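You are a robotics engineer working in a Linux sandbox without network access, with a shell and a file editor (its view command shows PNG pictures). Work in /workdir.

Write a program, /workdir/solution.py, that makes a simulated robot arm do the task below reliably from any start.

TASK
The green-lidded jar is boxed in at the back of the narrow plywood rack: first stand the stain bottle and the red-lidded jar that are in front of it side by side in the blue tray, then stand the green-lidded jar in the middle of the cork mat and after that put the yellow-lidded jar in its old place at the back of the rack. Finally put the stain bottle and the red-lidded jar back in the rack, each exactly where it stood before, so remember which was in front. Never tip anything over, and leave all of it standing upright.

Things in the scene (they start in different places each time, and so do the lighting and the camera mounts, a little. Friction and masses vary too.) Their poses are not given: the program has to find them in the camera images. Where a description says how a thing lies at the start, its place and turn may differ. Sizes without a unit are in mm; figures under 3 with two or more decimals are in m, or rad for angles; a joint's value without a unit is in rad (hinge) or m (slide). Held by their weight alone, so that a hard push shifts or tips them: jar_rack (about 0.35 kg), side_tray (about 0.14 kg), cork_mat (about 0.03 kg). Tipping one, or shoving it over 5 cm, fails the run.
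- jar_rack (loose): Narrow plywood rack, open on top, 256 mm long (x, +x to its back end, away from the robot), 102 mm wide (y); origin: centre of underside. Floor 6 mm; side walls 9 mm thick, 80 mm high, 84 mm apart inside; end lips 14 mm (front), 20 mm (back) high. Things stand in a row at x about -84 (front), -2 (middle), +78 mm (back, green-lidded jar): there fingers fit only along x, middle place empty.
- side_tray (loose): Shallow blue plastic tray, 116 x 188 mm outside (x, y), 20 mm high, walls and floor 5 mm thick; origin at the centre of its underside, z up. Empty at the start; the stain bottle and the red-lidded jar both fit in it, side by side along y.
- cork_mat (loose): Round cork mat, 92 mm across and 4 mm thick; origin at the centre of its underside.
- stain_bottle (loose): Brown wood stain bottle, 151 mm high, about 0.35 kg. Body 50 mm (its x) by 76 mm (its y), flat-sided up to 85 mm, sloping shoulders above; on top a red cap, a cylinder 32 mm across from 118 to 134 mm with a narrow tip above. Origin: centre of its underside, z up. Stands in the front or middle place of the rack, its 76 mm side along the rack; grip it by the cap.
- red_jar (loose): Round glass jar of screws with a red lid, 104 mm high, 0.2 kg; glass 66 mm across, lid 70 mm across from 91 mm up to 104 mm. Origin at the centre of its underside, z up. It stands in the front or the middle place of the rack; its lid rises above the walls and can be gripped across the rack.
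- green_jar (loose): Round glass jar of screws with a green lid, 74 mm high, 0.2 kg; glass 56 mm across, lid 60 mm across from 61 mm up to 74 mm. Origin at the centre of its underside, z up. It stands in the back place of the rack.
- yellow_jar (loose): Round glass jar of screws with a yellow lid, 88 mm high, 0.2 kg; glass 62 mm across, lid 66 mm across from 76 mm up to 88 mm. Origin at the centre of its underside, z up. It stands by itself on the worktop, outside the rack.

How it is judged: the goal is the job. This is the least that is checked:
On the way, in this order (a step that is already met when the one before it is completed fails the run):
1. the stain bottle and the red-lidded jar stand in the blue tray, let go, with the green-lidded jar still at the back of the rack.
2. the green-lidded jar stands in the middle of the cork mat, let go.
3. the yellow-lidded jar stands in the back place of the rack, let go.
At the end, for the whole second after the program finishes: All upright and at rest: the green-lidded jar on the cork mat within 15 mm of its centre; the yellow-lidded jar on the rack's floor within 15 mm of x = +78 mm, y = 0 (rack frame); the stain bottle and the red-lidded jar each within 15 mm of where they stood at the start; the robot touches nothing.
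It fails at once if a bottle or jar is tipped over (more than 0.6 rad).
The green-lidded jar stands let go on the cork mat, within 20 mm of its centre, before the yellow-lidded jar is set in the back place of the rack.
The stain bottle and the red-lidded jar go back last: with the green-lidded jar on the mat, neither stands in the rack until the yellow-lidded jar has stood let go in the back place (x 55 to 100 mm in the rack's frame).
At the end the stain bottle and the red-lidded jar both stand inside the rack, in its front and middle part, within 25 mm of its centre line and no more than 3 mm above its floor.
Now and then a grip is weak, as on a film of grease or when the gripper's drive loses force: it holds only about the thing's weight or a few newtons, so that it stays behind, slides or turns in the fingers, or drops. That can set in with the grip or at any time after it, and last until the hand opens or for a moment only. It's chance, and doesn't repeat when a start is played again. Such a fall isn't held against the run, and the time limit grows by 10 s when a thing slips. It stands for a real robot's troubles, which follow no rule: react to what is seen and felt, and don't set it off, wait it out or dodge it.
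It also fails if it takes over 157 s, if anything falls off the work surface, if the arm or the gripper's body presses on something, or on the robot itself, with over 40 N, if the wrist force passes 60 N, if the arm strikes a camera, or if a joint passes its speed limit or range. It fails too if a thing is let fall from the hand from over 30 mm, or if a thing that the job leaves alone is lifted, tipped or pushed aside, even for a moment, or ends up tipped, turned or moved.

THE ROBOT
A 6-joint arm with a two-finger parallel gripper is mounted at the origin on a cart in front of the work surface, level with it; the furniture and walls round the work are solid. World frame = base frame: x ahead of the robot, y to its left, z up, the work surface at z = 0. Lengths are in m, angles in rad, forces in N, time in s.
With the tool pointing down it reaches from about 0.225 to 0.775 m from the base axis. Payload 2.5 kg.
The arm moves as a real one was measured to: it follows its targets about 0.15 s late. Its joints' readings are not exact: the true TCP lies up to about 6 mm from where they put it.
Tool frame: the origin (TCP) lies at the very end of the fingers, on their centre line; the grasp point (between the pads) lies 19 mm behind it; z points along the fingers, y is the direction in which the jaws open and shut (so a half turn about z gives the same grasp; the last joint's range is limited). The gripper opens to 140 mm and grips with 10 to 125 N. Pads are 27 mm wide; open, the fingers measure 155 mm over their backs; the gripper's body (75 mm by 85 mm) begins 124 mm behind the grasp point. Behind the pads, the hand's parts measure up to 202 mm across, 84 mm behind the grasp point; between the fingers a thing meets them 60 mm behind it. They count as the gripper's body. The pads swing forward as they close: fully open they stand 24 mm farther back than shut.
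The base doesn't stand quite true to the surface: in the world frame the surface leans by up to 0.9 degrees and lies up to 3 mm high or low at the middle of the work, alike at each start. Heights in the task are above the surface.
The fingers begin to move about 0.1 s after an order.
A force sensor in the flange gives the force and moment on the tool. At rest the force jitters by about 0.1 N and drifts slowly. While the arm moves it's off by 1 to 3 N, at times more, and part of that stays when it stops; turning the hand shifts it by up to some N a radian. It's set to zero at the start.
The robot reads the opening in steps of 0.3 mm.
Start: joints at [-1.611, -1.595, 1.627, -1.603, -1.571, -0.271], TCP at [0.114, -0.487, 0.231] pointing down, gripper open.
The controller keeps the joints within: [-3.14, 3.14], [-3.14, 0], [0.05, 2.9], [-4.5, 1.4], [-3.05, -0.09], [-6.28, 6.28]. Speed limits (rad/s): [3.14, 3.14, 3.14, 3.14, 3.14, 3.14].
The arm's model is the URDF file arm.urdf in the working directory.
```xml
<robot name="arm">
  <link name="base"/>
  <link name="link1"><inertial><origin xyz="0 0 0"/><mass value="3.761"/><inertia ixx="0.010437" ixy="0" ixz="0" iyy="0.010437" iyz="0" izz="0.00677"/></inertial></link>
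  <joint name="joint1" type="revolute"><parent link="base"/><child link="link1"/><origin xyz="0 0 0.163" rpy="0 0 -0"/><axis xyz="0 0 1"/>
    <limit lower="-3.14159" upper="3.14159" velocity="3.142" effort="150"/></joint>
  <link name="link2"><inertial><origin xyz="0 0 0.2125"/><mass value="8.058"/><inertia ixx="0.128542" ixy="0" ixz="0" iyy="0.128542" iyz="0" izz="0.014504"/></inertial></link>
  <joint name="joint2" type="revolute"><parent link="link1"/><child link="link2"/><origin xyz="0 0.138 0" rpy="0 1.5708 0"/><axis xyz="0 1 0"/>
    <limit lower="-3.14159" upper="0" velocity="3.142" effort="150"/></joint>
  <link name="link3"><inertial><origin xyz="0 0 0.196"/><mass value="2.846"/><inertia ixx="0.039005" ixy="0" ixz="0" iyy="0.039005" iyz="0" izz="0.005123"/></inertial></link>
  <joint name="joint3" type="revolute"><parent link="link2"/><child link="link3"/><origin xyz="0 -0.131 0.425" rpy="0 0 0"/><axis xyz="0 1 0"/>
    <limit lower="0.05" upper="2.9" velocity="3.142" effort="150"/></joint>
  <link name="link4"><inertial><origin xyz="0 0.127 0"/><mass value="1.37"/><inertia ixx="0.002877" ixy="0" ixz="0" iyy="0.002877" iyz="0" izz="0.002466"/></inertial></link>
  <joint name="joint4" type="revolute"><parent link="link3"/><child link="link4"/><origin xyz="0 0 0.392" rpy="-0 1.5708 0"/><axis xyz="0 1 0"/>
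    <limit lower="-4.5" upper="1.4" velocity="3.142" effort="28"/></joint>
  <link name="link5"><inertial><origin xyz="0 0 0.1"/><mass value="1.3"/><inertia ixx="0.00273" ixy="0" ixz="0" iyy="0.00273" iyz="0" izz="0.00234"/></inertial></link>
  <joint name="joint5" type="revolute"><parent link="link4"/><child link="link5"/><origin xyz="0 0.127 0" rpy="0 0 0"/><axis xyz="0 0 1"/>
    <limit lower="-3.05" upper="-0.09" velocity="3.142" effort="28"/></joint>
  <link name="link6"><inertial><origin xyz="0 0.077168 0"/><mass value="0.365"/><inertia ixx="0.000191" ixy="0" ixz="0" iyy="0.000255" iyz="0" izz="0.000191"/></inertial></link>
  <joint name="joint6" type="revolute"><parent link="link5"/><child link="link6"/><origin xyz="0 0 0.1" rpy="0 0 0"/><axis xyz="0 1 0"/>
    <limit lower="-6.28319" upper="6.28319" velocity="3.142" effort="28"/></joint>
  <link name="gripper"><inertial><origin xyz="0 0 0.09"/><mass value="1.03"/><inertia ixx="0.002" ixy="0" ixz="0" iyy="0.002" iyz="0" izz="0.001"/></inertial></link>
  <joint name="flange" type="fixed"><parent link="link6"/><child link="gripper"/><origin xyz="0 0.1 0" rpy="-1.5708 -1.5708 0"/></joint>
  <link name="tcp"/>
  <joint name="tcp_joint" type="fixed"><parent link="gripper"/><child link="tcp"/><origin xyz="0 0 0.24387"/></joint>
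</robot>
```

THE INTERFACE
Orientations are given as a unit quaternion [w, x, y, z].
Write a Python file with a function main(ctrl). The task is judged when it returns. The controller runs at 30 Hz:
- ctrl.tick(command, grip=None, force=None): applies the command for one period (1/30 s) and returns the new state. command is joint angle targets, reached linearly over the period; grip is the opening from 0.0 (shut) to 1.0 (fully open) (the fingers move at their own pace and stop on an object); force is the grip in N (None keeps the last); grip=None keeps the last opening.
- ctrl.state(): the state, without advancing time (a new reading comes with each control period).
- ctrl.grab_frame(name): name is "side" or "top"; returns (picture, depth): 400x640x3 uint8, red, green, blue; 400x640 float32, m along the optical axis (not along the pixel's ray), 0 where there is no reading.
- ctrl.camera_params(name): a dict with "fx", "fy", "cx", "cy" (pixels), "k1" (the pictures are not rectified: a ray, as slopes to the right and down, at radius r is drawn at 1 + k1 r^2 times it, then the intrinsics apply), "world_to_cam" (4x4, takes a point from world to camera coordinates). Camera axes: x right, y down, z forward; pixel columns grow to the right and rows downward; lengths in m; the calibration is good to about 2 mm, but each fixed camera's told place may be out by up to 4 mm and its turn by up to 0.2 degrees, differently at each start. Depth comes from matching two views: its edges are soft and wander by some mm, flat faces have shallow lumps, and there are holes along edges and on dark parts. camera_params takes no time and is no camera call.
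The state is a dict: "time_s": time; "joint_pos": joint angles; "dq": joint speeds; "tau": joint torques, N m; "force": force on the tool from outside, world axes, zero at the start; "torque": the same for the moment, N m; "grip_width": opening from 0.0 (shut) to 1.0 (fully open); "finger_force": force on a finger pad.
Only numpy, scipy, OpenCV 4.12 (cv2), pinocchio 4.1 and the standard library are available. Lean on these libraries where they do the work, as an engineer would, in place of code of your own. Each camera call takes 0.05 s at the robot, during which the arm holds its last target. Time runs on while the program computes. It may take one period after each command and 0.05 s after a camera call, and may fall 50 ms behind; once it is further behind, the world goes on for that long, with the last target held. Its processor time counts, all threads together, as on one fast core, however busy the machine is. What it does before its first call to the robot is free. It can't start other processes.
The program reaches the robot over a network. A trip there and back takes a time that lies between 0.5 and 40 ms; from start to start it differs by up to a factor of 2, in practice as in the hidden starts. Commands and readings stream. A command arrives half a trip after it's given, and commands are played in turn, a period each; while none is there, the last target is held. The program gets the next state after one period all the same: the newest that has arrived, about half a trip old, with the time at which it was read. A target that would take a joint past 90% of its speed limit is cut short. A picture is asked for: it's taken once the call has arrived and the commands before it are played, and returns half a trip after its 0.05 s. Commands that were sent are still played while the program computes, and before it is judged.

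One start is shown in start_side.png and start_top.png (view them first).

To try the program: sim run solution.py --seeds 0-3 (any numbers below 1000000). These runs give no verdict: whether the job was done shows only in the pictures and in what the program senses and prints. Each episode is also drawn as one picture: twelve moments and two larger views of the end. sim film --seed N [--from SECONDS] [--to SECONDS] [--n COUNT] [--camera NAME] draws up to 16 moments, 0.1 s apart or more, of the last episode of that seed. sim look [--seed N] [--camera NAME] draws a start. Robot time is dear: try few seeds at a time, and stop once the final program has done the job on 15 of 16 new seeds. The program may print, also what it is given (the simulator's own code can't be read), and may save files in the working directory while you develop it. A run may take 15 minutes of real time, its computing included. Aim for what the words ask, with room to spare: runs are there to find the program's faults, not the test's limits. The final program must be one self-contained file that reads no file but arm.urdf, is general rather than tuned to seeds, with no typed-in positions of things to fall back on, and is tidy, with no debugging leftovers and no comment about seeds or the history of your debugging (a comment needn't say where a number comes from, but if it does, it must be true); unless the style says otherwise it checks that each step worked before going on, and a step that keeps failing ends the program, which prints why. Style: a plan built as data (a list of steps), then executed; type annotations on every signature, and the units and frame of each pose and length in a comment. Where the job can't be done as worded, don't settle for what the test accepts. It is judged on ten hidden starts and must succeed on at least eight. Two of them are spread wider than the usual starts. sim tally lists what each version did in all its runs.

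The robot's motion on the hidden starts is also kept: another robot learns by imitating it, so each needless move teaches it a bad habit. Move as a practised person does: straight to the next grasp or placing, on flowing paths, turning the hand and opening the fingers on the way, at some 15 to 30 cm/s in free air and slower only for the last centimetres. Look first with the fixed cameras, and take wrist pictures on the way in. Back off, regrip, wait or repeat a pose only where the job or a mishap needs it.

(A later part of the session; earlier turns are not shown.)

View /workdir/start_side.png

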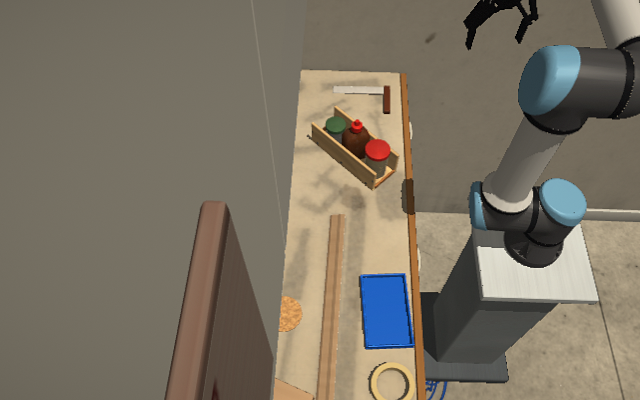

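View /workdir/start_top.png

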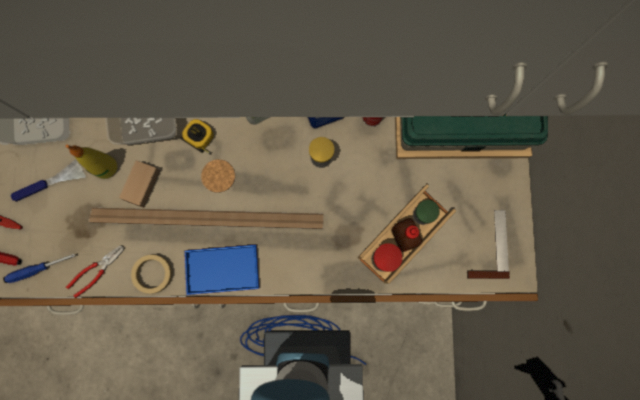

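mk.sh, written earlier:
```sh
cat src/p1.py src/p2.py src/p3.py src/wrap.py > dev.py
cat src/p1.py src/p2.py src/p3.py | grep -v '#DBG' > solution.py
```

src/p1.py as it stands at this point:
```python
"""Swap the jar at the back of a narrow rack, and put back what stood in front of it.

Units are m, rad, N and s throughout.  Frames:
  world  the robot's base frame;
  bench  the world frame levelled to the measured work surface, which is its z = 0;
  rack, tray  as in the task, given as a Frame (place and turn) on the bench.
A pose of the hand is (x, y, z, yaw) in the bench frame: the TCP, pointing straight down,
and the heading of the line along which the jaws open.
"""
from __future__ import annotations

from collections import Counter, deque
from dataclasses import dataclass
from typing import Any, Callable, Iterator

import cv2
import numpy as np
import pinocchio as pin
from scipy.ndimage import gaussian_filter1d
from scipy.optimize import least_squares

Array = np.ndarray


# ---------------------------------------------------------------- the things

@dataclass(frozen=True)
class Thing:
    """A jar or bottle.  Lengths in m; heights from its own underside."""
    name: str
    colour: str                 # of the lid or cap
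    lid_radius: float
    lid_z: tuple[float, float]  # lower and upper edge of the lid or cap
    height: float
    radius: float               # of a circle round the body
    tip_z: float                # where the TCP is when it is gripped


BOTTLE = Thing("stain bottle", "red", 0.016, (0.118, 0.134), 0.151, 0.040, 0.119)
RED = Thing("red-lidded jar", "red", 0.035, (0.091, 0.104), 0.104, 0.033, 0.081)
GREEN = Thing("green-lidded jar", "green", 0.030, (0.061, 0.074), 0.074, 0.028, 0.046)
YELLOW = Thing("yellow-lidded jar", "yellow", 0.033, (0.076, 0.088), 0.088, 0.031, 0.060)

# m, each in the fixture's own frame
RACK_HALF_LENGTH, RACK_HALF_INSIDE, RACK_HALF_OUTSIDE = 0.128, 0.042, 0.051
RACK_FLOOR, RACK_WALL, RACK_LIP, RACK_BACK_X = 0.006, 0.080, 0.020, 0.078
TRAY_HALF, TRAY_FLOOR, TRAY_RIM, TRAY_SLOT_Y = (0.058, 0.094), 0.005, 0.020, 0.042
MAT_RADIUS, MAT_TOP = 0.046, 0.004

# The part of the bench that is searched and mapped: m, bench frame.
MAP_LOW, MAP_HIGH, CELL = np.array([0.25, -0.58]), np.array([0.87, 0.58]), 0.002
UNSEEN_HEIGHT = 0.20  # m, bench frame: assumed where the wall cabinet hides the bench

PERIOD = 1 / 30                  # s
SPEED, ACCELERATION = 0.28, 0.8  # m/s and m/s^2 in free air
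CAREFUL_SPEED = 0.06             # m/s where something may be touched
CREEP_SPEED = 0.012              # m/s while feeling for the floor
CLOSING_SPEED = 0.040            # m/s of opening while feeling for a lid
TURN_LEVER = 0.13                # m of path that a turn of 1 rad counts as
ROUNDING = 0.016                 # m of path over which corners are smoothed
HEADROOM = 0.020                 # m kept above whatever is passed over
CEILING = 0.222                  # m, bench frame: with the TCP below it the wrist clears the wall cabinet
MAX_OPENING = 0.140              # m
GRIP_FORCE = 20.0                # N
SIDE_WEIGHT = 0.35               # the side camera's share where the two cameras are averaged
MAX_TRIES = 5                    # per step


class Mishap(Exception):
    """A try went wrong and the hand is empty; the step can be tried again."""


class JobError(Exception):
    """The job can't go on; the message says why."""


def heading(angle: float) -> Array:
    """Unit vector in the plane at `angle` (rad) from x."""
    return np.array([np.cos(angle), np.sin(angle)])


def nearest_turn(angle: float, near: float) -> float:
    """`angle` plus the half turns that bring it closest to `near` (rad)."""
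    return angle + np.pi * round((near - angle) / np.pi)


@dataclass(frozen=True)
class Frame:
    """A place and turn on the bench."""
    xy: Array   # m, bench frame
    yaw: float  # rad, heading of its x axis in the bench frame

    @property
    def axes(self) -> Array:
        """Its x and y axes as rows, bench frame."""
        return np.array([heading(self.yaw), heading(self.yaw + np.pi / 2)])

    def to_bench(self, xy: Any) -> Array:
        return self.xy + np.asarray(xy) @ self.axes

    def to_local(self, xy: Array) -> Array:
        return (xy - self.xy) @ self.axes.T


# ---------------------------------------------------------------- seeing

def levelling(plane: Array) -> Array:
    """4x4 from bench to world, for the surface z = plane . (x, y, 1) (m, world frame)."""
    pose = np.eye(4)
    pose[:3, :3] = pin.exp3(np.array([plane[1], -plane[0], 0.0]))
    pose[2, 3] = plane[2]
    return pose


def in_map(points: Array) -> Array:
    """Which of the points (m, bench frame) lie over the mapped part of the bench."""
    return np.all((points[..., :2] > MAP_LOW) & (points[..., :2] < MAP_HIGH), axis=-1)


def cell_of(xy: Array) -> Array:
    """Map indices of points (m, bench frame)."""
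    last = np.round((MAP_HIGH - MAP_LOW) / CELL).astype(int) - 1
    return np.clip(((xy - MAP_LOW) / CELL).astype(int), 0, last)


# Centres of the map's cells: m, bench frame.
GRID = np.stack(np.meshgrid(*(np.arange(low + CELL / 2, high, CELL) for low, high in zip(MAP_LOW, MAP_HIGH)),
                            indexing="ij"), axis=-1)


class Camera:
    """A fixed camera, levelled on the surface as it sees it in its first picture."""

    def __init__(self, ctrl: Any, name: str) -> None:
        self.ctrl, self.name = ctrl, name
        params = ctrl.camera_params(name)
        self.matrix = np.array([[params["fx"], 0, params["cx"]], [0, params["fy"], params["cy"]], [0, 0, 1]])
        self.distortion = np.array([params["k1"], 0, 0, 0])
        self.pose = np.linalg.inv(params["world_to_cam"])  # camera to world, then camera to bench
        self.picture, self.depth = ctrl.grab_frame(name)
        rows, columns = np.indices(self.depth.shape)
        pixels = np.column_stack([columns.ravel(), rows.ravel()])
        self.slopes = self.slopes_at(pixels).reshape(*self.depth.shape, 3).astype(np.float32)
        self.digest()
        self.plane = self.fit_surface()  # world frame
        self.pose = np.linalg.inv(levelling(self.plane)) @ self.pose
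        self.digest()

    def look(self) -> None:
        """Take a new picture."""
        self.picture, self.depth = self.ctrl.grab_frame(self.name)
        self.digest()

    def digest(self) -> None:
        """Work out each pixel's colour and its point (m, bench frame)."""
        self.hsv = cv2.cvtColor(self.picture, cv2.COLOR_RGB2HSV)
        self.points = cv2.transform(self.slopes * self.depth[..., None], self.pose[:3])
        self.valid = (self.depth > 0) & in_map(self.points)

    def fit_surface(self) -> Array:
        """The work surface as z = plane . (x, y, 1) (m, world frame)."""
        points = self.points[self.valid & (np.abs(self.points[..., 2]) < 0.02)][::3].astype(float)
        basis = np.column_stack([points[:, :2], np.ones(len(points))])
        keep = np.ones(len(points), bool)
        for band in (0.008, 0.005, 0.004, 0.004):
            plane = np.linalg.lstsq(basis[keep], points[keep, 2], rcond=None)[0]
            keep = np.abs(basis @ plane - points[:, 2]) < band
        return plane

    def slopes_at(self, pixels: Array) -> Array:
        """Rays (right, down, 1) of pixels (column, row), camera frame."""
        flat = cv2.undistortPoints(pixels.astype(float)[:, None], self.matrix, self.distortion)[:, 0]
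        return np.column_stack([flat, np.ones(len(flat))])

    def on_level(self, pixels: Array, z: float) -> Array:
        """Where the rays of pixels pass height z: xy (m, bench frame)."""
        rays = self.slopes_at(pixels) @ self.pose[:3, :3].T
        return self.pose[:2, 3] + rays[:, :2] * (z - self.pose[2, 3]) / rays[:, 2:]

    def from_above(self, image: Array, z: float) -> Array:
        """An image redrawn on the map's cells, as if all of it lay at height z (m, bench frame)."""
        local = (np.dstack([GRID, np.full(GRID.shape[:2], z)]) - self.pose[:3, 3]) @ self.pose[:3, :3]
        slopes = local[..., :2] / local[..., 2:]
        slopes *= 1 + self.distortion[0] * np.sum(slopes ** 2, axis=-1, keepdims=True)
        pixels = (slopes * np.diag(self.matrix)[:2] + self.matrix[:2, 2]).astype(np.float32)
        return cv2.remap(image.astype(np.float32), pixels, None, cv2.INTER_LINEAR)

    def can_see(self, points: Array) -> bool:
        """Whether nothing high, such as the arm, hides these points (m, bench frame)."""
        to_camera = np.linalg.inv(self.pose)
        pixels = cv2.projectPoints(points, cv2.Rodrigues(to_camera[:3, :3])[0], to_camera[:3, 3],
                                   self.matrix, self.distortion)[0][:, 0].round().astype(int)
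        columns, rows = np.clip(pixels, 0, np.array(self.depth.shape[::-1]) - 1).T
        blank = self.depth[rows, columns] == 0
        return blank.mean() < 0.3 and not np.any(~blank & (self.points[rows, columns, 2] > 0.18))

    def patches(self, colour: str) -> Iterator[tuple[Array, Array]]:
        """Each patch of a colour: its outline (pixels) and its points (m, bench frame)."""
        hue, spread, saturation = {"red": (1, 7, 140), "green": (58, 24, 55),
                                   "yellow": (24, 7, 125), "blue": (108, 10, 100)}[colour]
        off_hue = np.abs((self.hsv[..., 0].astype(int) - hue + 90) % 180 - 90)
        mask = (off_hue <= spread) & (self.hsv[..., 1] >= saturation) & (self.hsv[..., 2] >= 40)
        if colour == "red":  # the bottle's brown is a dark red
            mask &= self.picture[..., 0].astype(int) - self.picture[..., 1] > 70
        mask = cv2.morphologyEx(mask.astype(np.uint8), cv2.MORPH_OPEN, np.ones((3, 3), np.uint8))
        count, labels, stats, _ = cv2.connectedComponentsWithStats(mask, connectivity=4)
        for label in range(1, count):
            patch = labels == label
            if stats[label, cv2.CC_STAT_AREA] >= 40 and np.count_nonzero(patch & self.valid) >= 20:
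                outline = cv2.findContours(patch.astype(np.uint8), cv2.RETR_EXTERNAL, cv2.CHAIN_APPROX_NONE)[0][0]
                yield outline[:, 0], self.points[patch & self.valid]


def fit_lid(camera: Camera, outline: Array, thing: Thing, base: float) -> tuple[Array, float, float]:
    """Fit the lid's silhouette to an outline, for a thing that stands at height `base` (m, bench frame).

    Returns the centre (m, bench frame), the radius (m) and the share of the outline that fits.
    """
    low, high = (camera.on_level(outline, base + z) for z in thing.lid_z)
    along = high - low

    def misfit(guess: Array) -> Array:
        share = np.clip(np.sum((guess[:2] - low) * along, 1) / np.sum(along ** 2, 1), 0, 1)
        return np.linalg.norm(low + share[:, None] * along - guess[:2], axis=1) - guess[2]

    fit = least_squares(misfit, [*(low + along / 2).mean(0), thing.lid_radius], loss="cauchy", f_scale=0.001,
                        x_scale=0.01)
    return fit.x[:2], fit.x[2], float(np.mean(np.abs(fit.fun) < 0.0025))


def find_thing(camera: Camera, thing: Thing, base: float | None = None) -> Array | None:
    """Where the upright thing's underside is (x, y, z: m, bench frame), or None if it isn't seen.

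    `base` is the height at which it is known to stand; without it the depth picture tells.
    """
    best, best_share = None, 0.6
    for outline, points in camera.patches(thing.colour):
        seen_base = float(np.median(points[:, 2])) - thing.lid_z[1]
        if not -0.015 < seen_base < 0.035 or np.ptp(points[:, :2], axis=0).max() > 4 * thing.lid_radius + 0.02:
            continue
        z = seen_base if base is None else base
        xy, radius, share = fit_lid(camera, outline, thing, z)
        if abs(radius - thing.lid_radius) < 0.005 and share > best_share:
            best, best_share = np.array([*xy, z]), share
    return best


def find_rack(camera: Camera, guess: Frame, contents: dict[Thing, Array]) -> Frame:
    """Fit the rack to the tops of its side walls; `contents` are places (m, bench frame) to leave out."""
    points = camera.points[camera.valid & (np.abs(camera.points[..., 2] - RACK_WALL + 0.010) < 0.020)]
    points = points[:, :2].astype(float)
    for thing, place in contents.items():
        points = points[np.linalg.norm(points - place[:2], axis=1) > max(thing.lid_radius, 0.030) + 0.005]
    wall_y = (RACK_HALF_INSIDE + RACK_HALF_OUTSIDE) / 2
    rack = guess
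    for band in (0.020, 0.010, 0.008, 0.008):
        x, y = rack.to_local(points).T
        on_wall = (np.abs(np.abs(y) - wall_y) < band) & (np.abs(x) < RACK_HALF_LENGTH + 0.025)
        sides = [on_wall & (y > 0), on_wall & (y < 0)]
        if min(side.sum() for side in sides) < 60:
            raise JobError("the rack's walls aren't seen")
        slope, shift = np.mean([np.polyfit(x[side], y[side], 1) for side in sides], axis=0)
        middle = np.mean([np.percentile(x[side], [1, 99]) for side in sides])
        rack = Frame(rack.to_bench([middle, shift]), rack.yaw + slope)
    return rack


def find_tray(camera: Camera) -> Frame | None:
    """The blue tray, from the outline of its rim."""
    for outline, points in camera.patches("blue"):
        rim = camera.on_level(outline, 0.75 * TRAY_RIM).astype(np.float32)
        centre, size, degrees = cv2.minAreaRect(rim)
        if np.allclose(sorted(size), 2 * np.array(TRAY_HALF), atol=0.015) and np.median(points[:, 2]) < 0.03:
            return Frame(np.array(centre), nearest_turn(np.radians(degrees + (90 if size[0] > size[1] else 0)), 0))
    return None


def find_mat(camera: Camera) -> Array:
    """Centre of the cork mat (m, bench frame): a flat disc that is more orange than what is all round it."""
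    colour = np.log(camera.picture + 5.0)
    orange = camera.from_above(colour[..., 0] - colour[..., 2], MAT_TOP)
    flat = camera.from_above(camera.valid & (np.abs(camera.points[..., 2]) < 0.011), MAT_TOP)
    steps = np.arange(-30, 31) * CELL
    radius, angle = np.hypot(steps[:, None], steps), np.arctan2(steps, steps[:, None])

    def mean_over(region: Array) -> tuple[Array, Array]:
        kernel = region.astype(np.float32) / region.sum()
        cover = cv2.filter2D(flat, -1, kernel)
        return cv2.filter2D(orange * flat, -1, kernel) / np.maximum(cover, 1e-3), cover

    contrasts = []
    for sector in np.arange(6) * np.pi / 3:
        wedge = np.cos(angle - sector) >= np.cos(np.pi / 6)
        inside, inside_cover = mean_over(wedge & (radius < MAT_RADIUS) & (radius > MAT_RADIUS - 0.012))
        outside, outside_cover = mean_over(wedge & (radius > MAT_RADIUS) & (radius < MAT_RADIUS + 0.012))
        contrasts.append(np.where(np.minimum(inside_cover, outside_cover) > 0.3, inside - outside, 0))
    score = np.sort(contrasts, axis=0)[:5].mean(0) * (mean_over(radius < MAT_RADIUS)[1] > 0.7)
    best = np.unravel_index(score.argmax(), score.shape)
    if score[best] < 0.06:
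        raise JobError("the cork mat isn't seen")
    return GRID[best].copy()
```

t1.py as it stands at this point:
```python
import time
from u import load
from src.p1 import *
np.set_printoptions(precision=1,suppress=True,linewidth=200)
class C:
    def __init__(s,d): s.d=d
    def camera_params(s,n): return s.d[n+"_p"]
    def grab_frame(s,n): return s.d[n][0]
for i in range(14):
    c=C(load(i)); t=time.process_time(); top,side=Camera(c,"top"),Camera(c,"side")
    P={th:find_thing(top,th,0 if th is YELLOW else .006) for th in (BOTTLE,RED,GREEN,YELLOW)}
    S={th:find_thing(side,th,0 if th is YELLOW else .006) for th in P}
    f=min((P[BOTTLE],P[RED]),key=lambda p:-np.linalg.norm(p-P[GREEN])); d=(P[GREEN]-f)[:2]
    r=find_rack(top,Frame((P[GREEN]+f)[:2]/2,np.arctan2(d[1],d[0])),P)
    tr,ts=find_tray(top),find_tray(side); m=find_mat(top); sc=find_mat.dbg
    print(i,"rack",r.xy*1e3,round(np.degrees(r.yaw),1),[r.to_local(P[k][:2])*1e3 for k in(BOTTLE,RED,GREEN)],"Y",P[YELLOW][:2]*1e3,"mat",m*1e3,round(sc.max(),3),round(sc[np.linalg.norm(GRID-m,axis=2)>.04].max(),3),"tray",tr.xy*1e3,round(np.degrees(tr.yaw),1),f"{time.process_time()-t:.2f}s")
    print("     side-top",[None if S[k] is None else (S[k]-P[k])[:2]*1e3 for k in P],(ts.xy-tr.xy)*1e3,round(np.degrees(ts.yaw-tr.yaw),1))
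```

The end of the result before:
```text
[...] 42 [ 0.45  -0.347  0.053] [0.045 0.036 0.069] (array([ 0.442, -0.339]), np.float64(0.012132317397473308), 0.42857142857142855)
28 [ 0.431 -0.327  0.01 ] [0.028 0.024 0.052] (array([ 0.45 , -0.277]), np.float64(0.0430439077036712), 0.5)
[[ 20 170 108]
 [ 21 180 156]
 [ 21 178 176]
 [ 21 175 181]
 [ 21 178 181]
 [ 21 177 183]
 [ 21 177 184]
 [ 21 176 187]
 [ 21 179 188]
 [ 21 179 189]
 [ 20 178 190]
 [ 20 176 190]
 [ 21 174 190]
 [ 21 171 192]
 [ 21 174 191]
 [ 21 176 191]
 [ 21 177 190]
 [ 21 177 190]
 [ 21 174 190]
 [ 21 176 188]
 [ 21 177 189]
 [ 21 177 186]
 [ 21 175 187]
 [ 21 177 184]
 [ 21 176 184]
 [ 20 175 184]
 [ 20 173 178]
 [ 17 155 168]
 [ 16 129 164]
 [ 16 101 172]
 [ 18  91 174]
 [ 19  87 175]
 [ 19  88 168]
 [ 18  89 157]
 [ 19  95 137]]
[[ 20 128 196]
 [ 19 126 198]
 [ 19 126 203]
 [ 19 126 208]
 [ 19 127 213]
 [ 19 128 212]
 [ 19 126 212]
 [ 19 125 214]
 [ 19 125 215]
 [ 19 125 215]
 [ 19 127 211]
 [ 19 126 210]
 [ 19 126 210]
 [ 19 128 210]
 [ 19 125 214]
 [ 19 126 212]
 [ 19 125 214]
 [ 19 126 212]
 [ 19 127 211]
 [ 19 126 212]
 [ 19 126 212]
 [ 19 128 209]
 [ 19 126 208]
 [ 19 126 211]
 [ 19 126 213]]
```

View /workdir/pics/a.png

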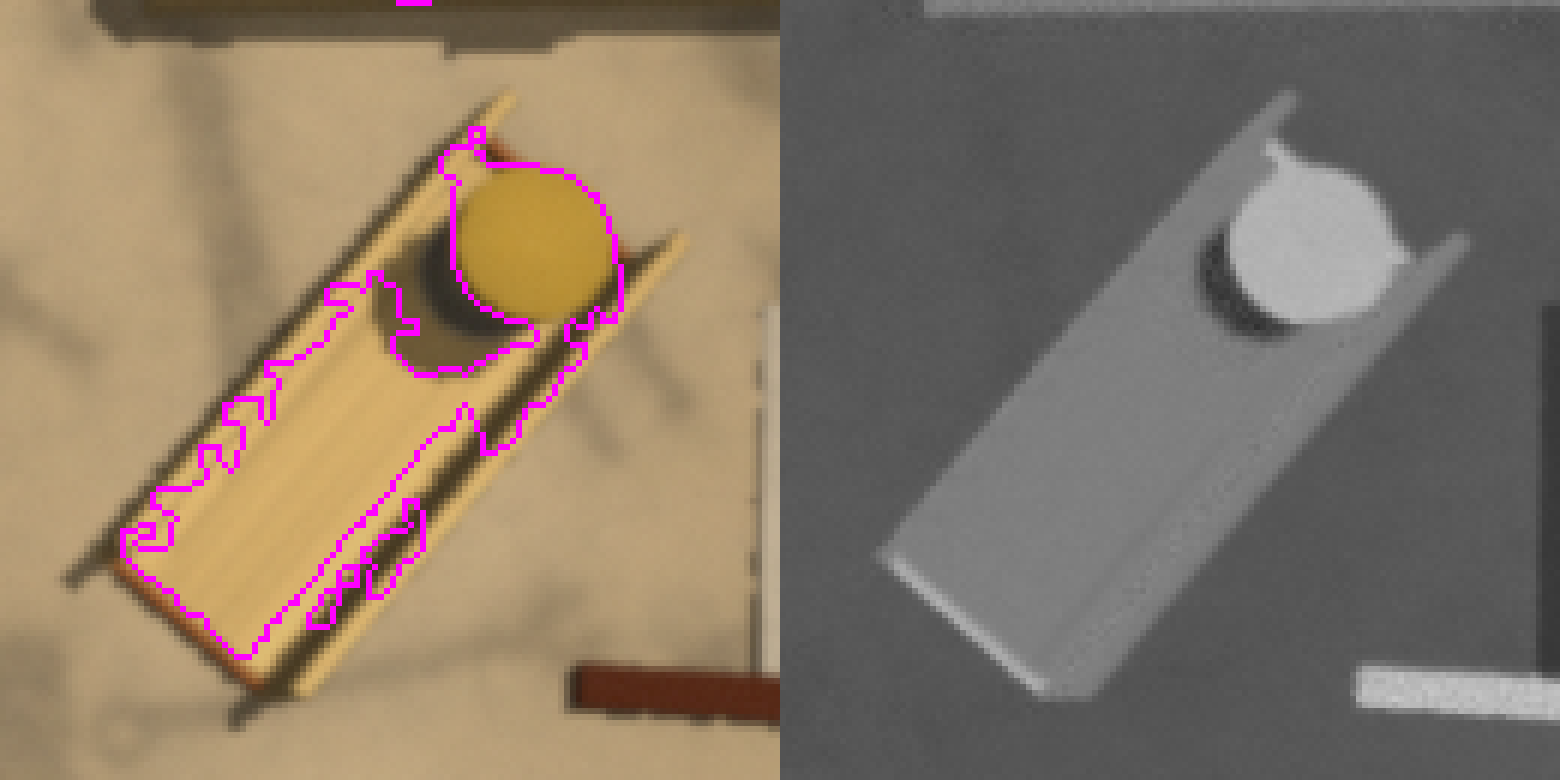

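```bash
cd /workdir; python3 - <<'E'
s=open('src/p1.py').read()
a=s.index("    def patches"); b=s.index("def fit_lid")
s=s[:a]+'''    def patches(self, colour: str) -> Iterator[tuple[Array, Array]]:
        """Each patch of a colour, cut out at several levels in turn: its outline (pixels) and points (m, bench frame)."""
        hue, spread, levels = COLOURS[colour]
        in_hue = (np.abs((self.hsv[..., 0].astype(int) - hue + 90) % 180 - 90) <= spread) & (self.hsv[..., 2] >= 30)
        vividness = self.hsv[..., 1]
        if colour == "red":  # the bottle's brown is as saturated as its cap, but darker
            vividness = cv2.subtract(self.picture[..., 0], self.picture[..., 1]) * (self.hsv[..., 1] > 130)
        for level in levels:
            mask = (in_hue & (vividness >= level)).astype(np.uint8)
            mask = cv2.morphologyEx(mask, cv2.MORPH_OPEN, np.ones((3, 3), np.uint8))
            for outline in cv2.findContours(mask, cv2.RETR_EXTERNAL, cv2.CHAIN_APPROX_NONE)[0]:
                x, y, width, height = cv2.boundingRect(outline)
                inside = cv2.fillPoly(np.zeros((height, width), np.uint8), [outline - (x, y)], 1) > 0
                box = np.s_[y:y + height, x:x + width]
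                points = self.points[box][inside & self.valid[box]]
                if len(points) >= 30:
                    yield outline[:, 0], points


'''+s[b:]
s=s.replace('''            best, best_share = np.array([*xy, z]), share
''','''            best, best_share = np.array([*xy, z]), share
        if best_share > 0.93:
            break
''')
s=s.replace('''# m, each in the fix''','''# OpenCV hue, how far it may stray, and the levels of vividness at which a patch is cut out.
COLOURS = {"red": (1, 7, (70, 45, 95)), "green": (58, 24, (55, 70, 42)),
           "yellow": (24, 7, (145, 160, 130, 112, 175)), "blue": (108, 10, (100, 70, 130))}

# m, each in the fix''')
open('src/p1.py','w').write(s)
E
sh mk.sh; sed -i 's/; sc=find_mat.dbg//; s/,round(sc.max.*"tray"/,"tray"/' t1.py; python3 t1.py | sed 's/array//g' | head -12; sim run dev.py --seeds 1-6 | grep -v "\. seen"
```

```text
0 rack [ 515.5 -349.6] -42.8 [([-85.3,  -1.7]), ([-3.2, -0.5]), ([76.7,  0.9])] Y [615. 194.] mat [ 707. -117.] tray [417.1  30.1] -1.1 0.63s
     side-top [([ 0.6, -9.9]), ([ 1.5, -7.9]), ([ 1.6, -9.1]), ([ 2.9, -7.2])] [ 2.4 -5.7] -0.3
1 rack [ 466.2 -328.5] -59.9 [([-5.9,  1.5]), ([-86.6,  -1.5]), ([73.2,  3.1])] Y [667.6  38.3] mat [647. 291.] tray [429.2  83.4] 3.0 0.53s
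     side-top [None, ([-4.2,  2.3]), ([-3. ,  1.9]), None] [-5.8  5.4] 0.3
2 rack [ 544.7 -313.4] -49.6 [([-85.7,   1.7]), ([-2.2, -1.2]), ([74.4,  0.2])] Y [705.3 -95.6] mat [641. 287.] tray [409.5 108.7] -4.7 0.57s
     side-top [([0.7, 4.3]), ([-0.3,  6.4]), ([0.4, 5.4]), None] [1.7 6.6] -0.0
3 rack [ 492.1 -366.6] -58.0 [([-4.,  3.]), ([-84.6,   0.6]), ([76.5,  0.2])] Y [666.3 132.4] mat [651. 311.] tray [432.1 168.4] -6.2 0.63s
     side-top [([4.7, 5.2]), ([4.2, 6.6]), ([4.7, 7. ]), None] [3.3 7.7] 0.4
4 rack [ 467.8 -182.9] -54.7 [([-5.6,  1.8]), ([-87.7,   2. ]), ([75.6, -2. ])] Y [622.4 160.6] mat [635. 305.] tray [392.5 181.9] -6.2 0.60s
     side-top [([ 1.7, -6. ]), ([ 1.4, -1.6]), ([ 1.1, -0.6]), None] [-0.6  1.5] 0.3
5 rack [ 479.8 -359. ] -58.8 [([-83.8,  -1. ]), ([-2.8,  1.2]), ([74.2,  0.2])] Y [619.8 226. ] mat [669.  59.] tray [425.2  33.9] -4.6 0.59s
     side-top [([ 5.6, -6.7]), ([ 6.4, -5.2]), None, ([ 3.8, -0.5])] [4.3 2.2] 0.3
seed 1: ran (44.68 s, 0.34 s of it while the program computed)
  peaks (forces smoothed over 0.04 s; joint_speed as a share of its limit): {'wrist_N': 18.85, 'joint_speed': 0.42}
  printed:
      . front stain bottle rack [ 515.5 -349.6] -43 Y [615. 194.] mat [ 707. -117.]
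      . touch stain bottle True -3.1 bias [ 0.6 -3.1] prior [ 0.6 -3.1] yaw -133 w 29.6 ff 20.2
      . set stain bottle -0.4 t 6.9
      . touch red-lidded jar True -0.4 bias [ 2.5 -1. ] prior [ 0.6 -3.1] yaw -133 w 68.9 ff 19.8
      . set red-lidded jar -0.6 t 13.7
      . touch green-lidded jar True -5.2 bias [ 2.5 -1.1] prior [ 0.6 -3.1] yaw -223 w 58.9 ff 20.7
      . set green-lidded jar -0.1 t 20.3
      . touch yellow-lidded jar True 2.4 bias [ 4.8 -3.9] prior [ 0.6 -3.1] yaw -223 w 64.7 ff 20.9
      . set yellow-lidded jar 1.1 t 27.4
      . touch red-lidded jar False 0.0 bias [ 4.3 -2.9] prior [ 0.6 -3.1] yaw -181 w 68.9 ff 19.5
      . set red-lidded jar 1.0 t 34.1
      . touch stain bottle False 0.0 bias [ 3.9 -2.7] prior [ 0.6 -3.1] yaw -181 w 29.9 ff 20.2
      . set stain bottle 0.9 t 41.0
    done: everything was seen standing in its place
    log logs/8730879.pkl
seed 2: ran (50.53 s, 0.53 s of it while the program computed)
  peaks (forces smoothed over 0.04 s; joint_speed as a share of its limit): {'wrist_N': 20.33, 'joint_speed': 0.35}
  printed:
      . front red-lidded jar rack [ 492.1 -366.6] -58 Y [666.3 132.4] mat [651. 311.]
      . touch red-lidded jar True 1.8 bias [1.6 2.2] prior [1.6 2.2] yaw -148 w 68.6 ff 19.9
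      . set red-lidded jar -1.0 t 7.5
      . touch stain bottle True 0.0 bias [0.1 1.4] prior [1.6 2.2] yaw -148 w 29.6 ff 20.3
      . set stain bottle -1.4 t 15.7
      . touch green-lidded jar True -2.4 bias [0.2 1.4] prior [1.6 2.2] yaw -238 w 58.9 ff 20.7
      . set green-lidded jar -1.6 t 24.6
      . touch yellow-lidded jar True 3.8 bias [1.3 0.1] prior [1.6 2.2] yaw -238 w 64.7 ff 21.0
      . set yellow-lidded jar 2.0 t 30.9
      . touch stain bottle False -0.0 bias [-0.2  2.4] prior [1.6 2.2] yaw -186 w 29.6 ff 20.2
      . set stain bottle 0.8 t 39.1
      . touch red-lidded jar False 0.0 bias [-0.3  2.6] prior [1.6 2.2] yaw -186 w 68.9 ff 19.5
      . set red-lidded jar 1.1 t 47.0
    done: everything was seen standing in its place
    log logs/8902991.pkl
seed 3: ran (47.04 s, 0.3 s of it while the program computed)
  peaks (forces smoothed over 0.04 s; joint_speed as a share of its limit): {'wrist_N': 16.85, 'joint_speed': 0.4}
  printed:
      . front stain bottle rack [ 544.7 -313.4] -50 Y [705.3 -95.6] mat [641. 287.]
      . touch stain bottle True -3.0 bias [0.1 1.9] prior [0.1 1.9] yaw -140 w 29.0 ff 21.3
      . set stain bottle 0.8 t 7.1
      . touch red-lidded jar True -1.5 bias [2.2 3.6] prior [0.1 1.9] yaw -140 w 68.6 ff 20.1
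      . set red-lidded jar 0.6 t 14.6
      . touch green-lidded jar True 0.0 bias [2.9 4.2] prior [0.1 1.9] yaw -230 w 58.9 ff 19.9
      . set green-lidded jar 1.7 t 22.3
      . touch yellow-lidded jar True 0.0 bias [2.6 3.9] prior [0.1 1.9] yaw -230 w 64.7 ff 20.1
      . set yellow-lidded jar -0.3 t 28.8
      . touch red-lidded jar False 0.0 bias [2.2 3.6] prior [0.1 1.9] yaw -185 w 68.6 ff 19.6
      . set red-lidded jar 1.0 t 36.3
      . touch stain bottle False -0.0 bias [2.1 3.6] prior [0.1 1.9] yaw -185 w 29.0 ff 19.8
      . set stain bottle 0.8 t 43.5
    done: everything was seen standing in its place
    log logs/8785481.pkl
seed 4: ran (45.63 s, 0.53 s of it while the program computed)
  peaks (forces smoothed over 0.04 s; joint_speed as a share of its limit): {'wrist_N': 19.06, 'joint_speed': 0.37}
  printed:
      . front stain bottle rack [ 479.8 -359. ] -59 Y [619.8 226. ] mat [669.  59.]
      . touch stain bottle True -5.6 bias [ 2.  -2.2] prior [ 2.  -2.2] yaw -149 w 29.9 ff 20.7
      . set stain bottle -0.3 t 6.9
      . touch red-lidded jar True -0.9 bias [6.4 0.5] prior [ 2.  -2.2] yaw -149 w 68.9 ff 20.1
      . set red-lidded jar -0.4 t 14.1
      . touch green-lidded jar True -2.9 bias [6.8 0.7] prior [ 2.  -2.2] yaw -239 w 58.9 ff 20.1
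      . set green-lidded jar 0.0 t 21.2
      . touch yellow-lidded jar True 5.6 bias [ 6.8 -1.7] prior [ 2.  -2.2] yaw -239 w 65.0 ff 20.4
      . set yellow-lidded jar 3.4 t 28.1
      . touch red-lidded jar False 0.3 bias [5.8 1.2] prior [ 2.  -2.2] yaw -185 w 68.9 ff 19.8
      . set red-lidded jar 1.1 t 35.2
      . touch stain bottle False 0.0 bias [5.2 1.7] prior [ 2.  -2.2] yaw -185 w 30.1 ff 14.3
      . set stain bottle 0.8 t 42.1
    done: everything was seen standing in its place
    log logs/8782367.pkl
seed 5: ran (44.58 s, 0.33 s of it while the program computed)
  peaks (forces smoothed over 0.04 s; joint_speed as a share of its limit): {'wrist_N': 19.37, 'joint_speed': 0.45}
  printed:
      . front red-lidded jar rack [ 467.8 -182.9] -55 Y [622.4 160.6] mat [635. 305.]
      . touch red-lidded jar True -3.1 bias [ 0.5 -0.3] prior [ 0.5 -0.3] yaw -145 w 68.9 ff 19.6
      . set red-lidded jar -0.1 t 7.1
      . touch stain bottle True -0.5 bias [2.8 1.3] prior [ 0.5 -0.3] yaw -145 w 29.9 ff 20.5
      . set stain bottle -0.3 t 14.0
      . touch green-lidded jar True -1.1 bias [2.8 1.3] prior [ 0.5 -0.3] yaw -235 w 58.9 ff 19.9
      . set green-lidded jar 0.1 t 21.5
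      . touch yellow-lidded jar True 3.8 bias [3.1 0.4] prior [ 0.5 -0.3] yaw -235 w 65.0 ff 20.8
      . set yellow-lidded jar 0.6 t 27.6
      . touch stain bottle False -0.5 bias [1.7 2.6] prior [ 0.5 -0.3] yaw -186 w 29.6 ff 20.5
      . set stain bottle 0.7 t 34.6
      . touch red-lidded jar False 0.0 bias [1.4 2.7] prior [ 0.5 -0.3] yaw -186 w 68.9 ff 19.7
      . set red-lidded jar 0.7 t 41.4
    done: everything was seen standing in its place
    log logs/9336354.pkl
seed 6: ran (47.88 s, 0.36 s of it while the program computed)
  peaks (forces smoothed over 0.04 s; joint_speed as a share of its limit): {'wrist_N': 18.84, 'joint_speed': 0.37}
  printed:
      . front red-lidded jar rack [ 517.7 -342.7] -53 Y [640.8 -44.7] mat [621. 311.]
      . touch red-lidded jar True -2.4 bias [-0.1  1.8] prior [-0.1  1.8] yaw -143 w 68.6 ff 20.8
      . set red-lidded jar 0.2 t 7.2
      . touch stain bottle True -0.0 bias [1.7 3.1] prior [-0.1  1.8] yaw -143 w 29.6 ff 20.1
      . set stain bottle 0.1 t 14.7
      . touch green-lidded jar True -0.4 bias [1.6 3.1] prior [-0.1  1.8] yaw -233 w 58.9 ff 19.8
      . set green-lidded jar 0.1 t 22.9
      . touch yellow-lidded jar True 0.5 bias [1.5 3. ] prior [-0.1  1.8] yaw -233 w 64.7 ff 19.9
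      . set yellow-lidded jar 0.7 t 29.3
      . touch stain bottle False 0.0 bias [1.5 3. ] prior [-0.1  1.8] yaw -182 w 29.6 ff 19.8
      . set stain bottle 0.9 t 37.0
      . touch red-lidded jar False 0.0 bias [1.4 2.9] prior [-0.1  1.8] yaw -182 w 68.6 ff 19.3
      . set red-lidded jar 1.0 t 44.4
    done: everything was seen standing in its place
    log logs/9415540.pkl
seed 1 drawn, picture: /workdir/pics/film_24_1.png
seed 2 drawn, picture: /workdir/pics/film_24_2.png
seed 3 drawn, picture: /workdir/pics/film_24_3.png
seed 4 drawn, picture: /workdir/pics/film_24_4.png
seed 5 drawn, picture: /workdir/pics/film_24_5.png
seed 6 drawn, picture: /workdir/pics/film_24_6.png
6 run
```

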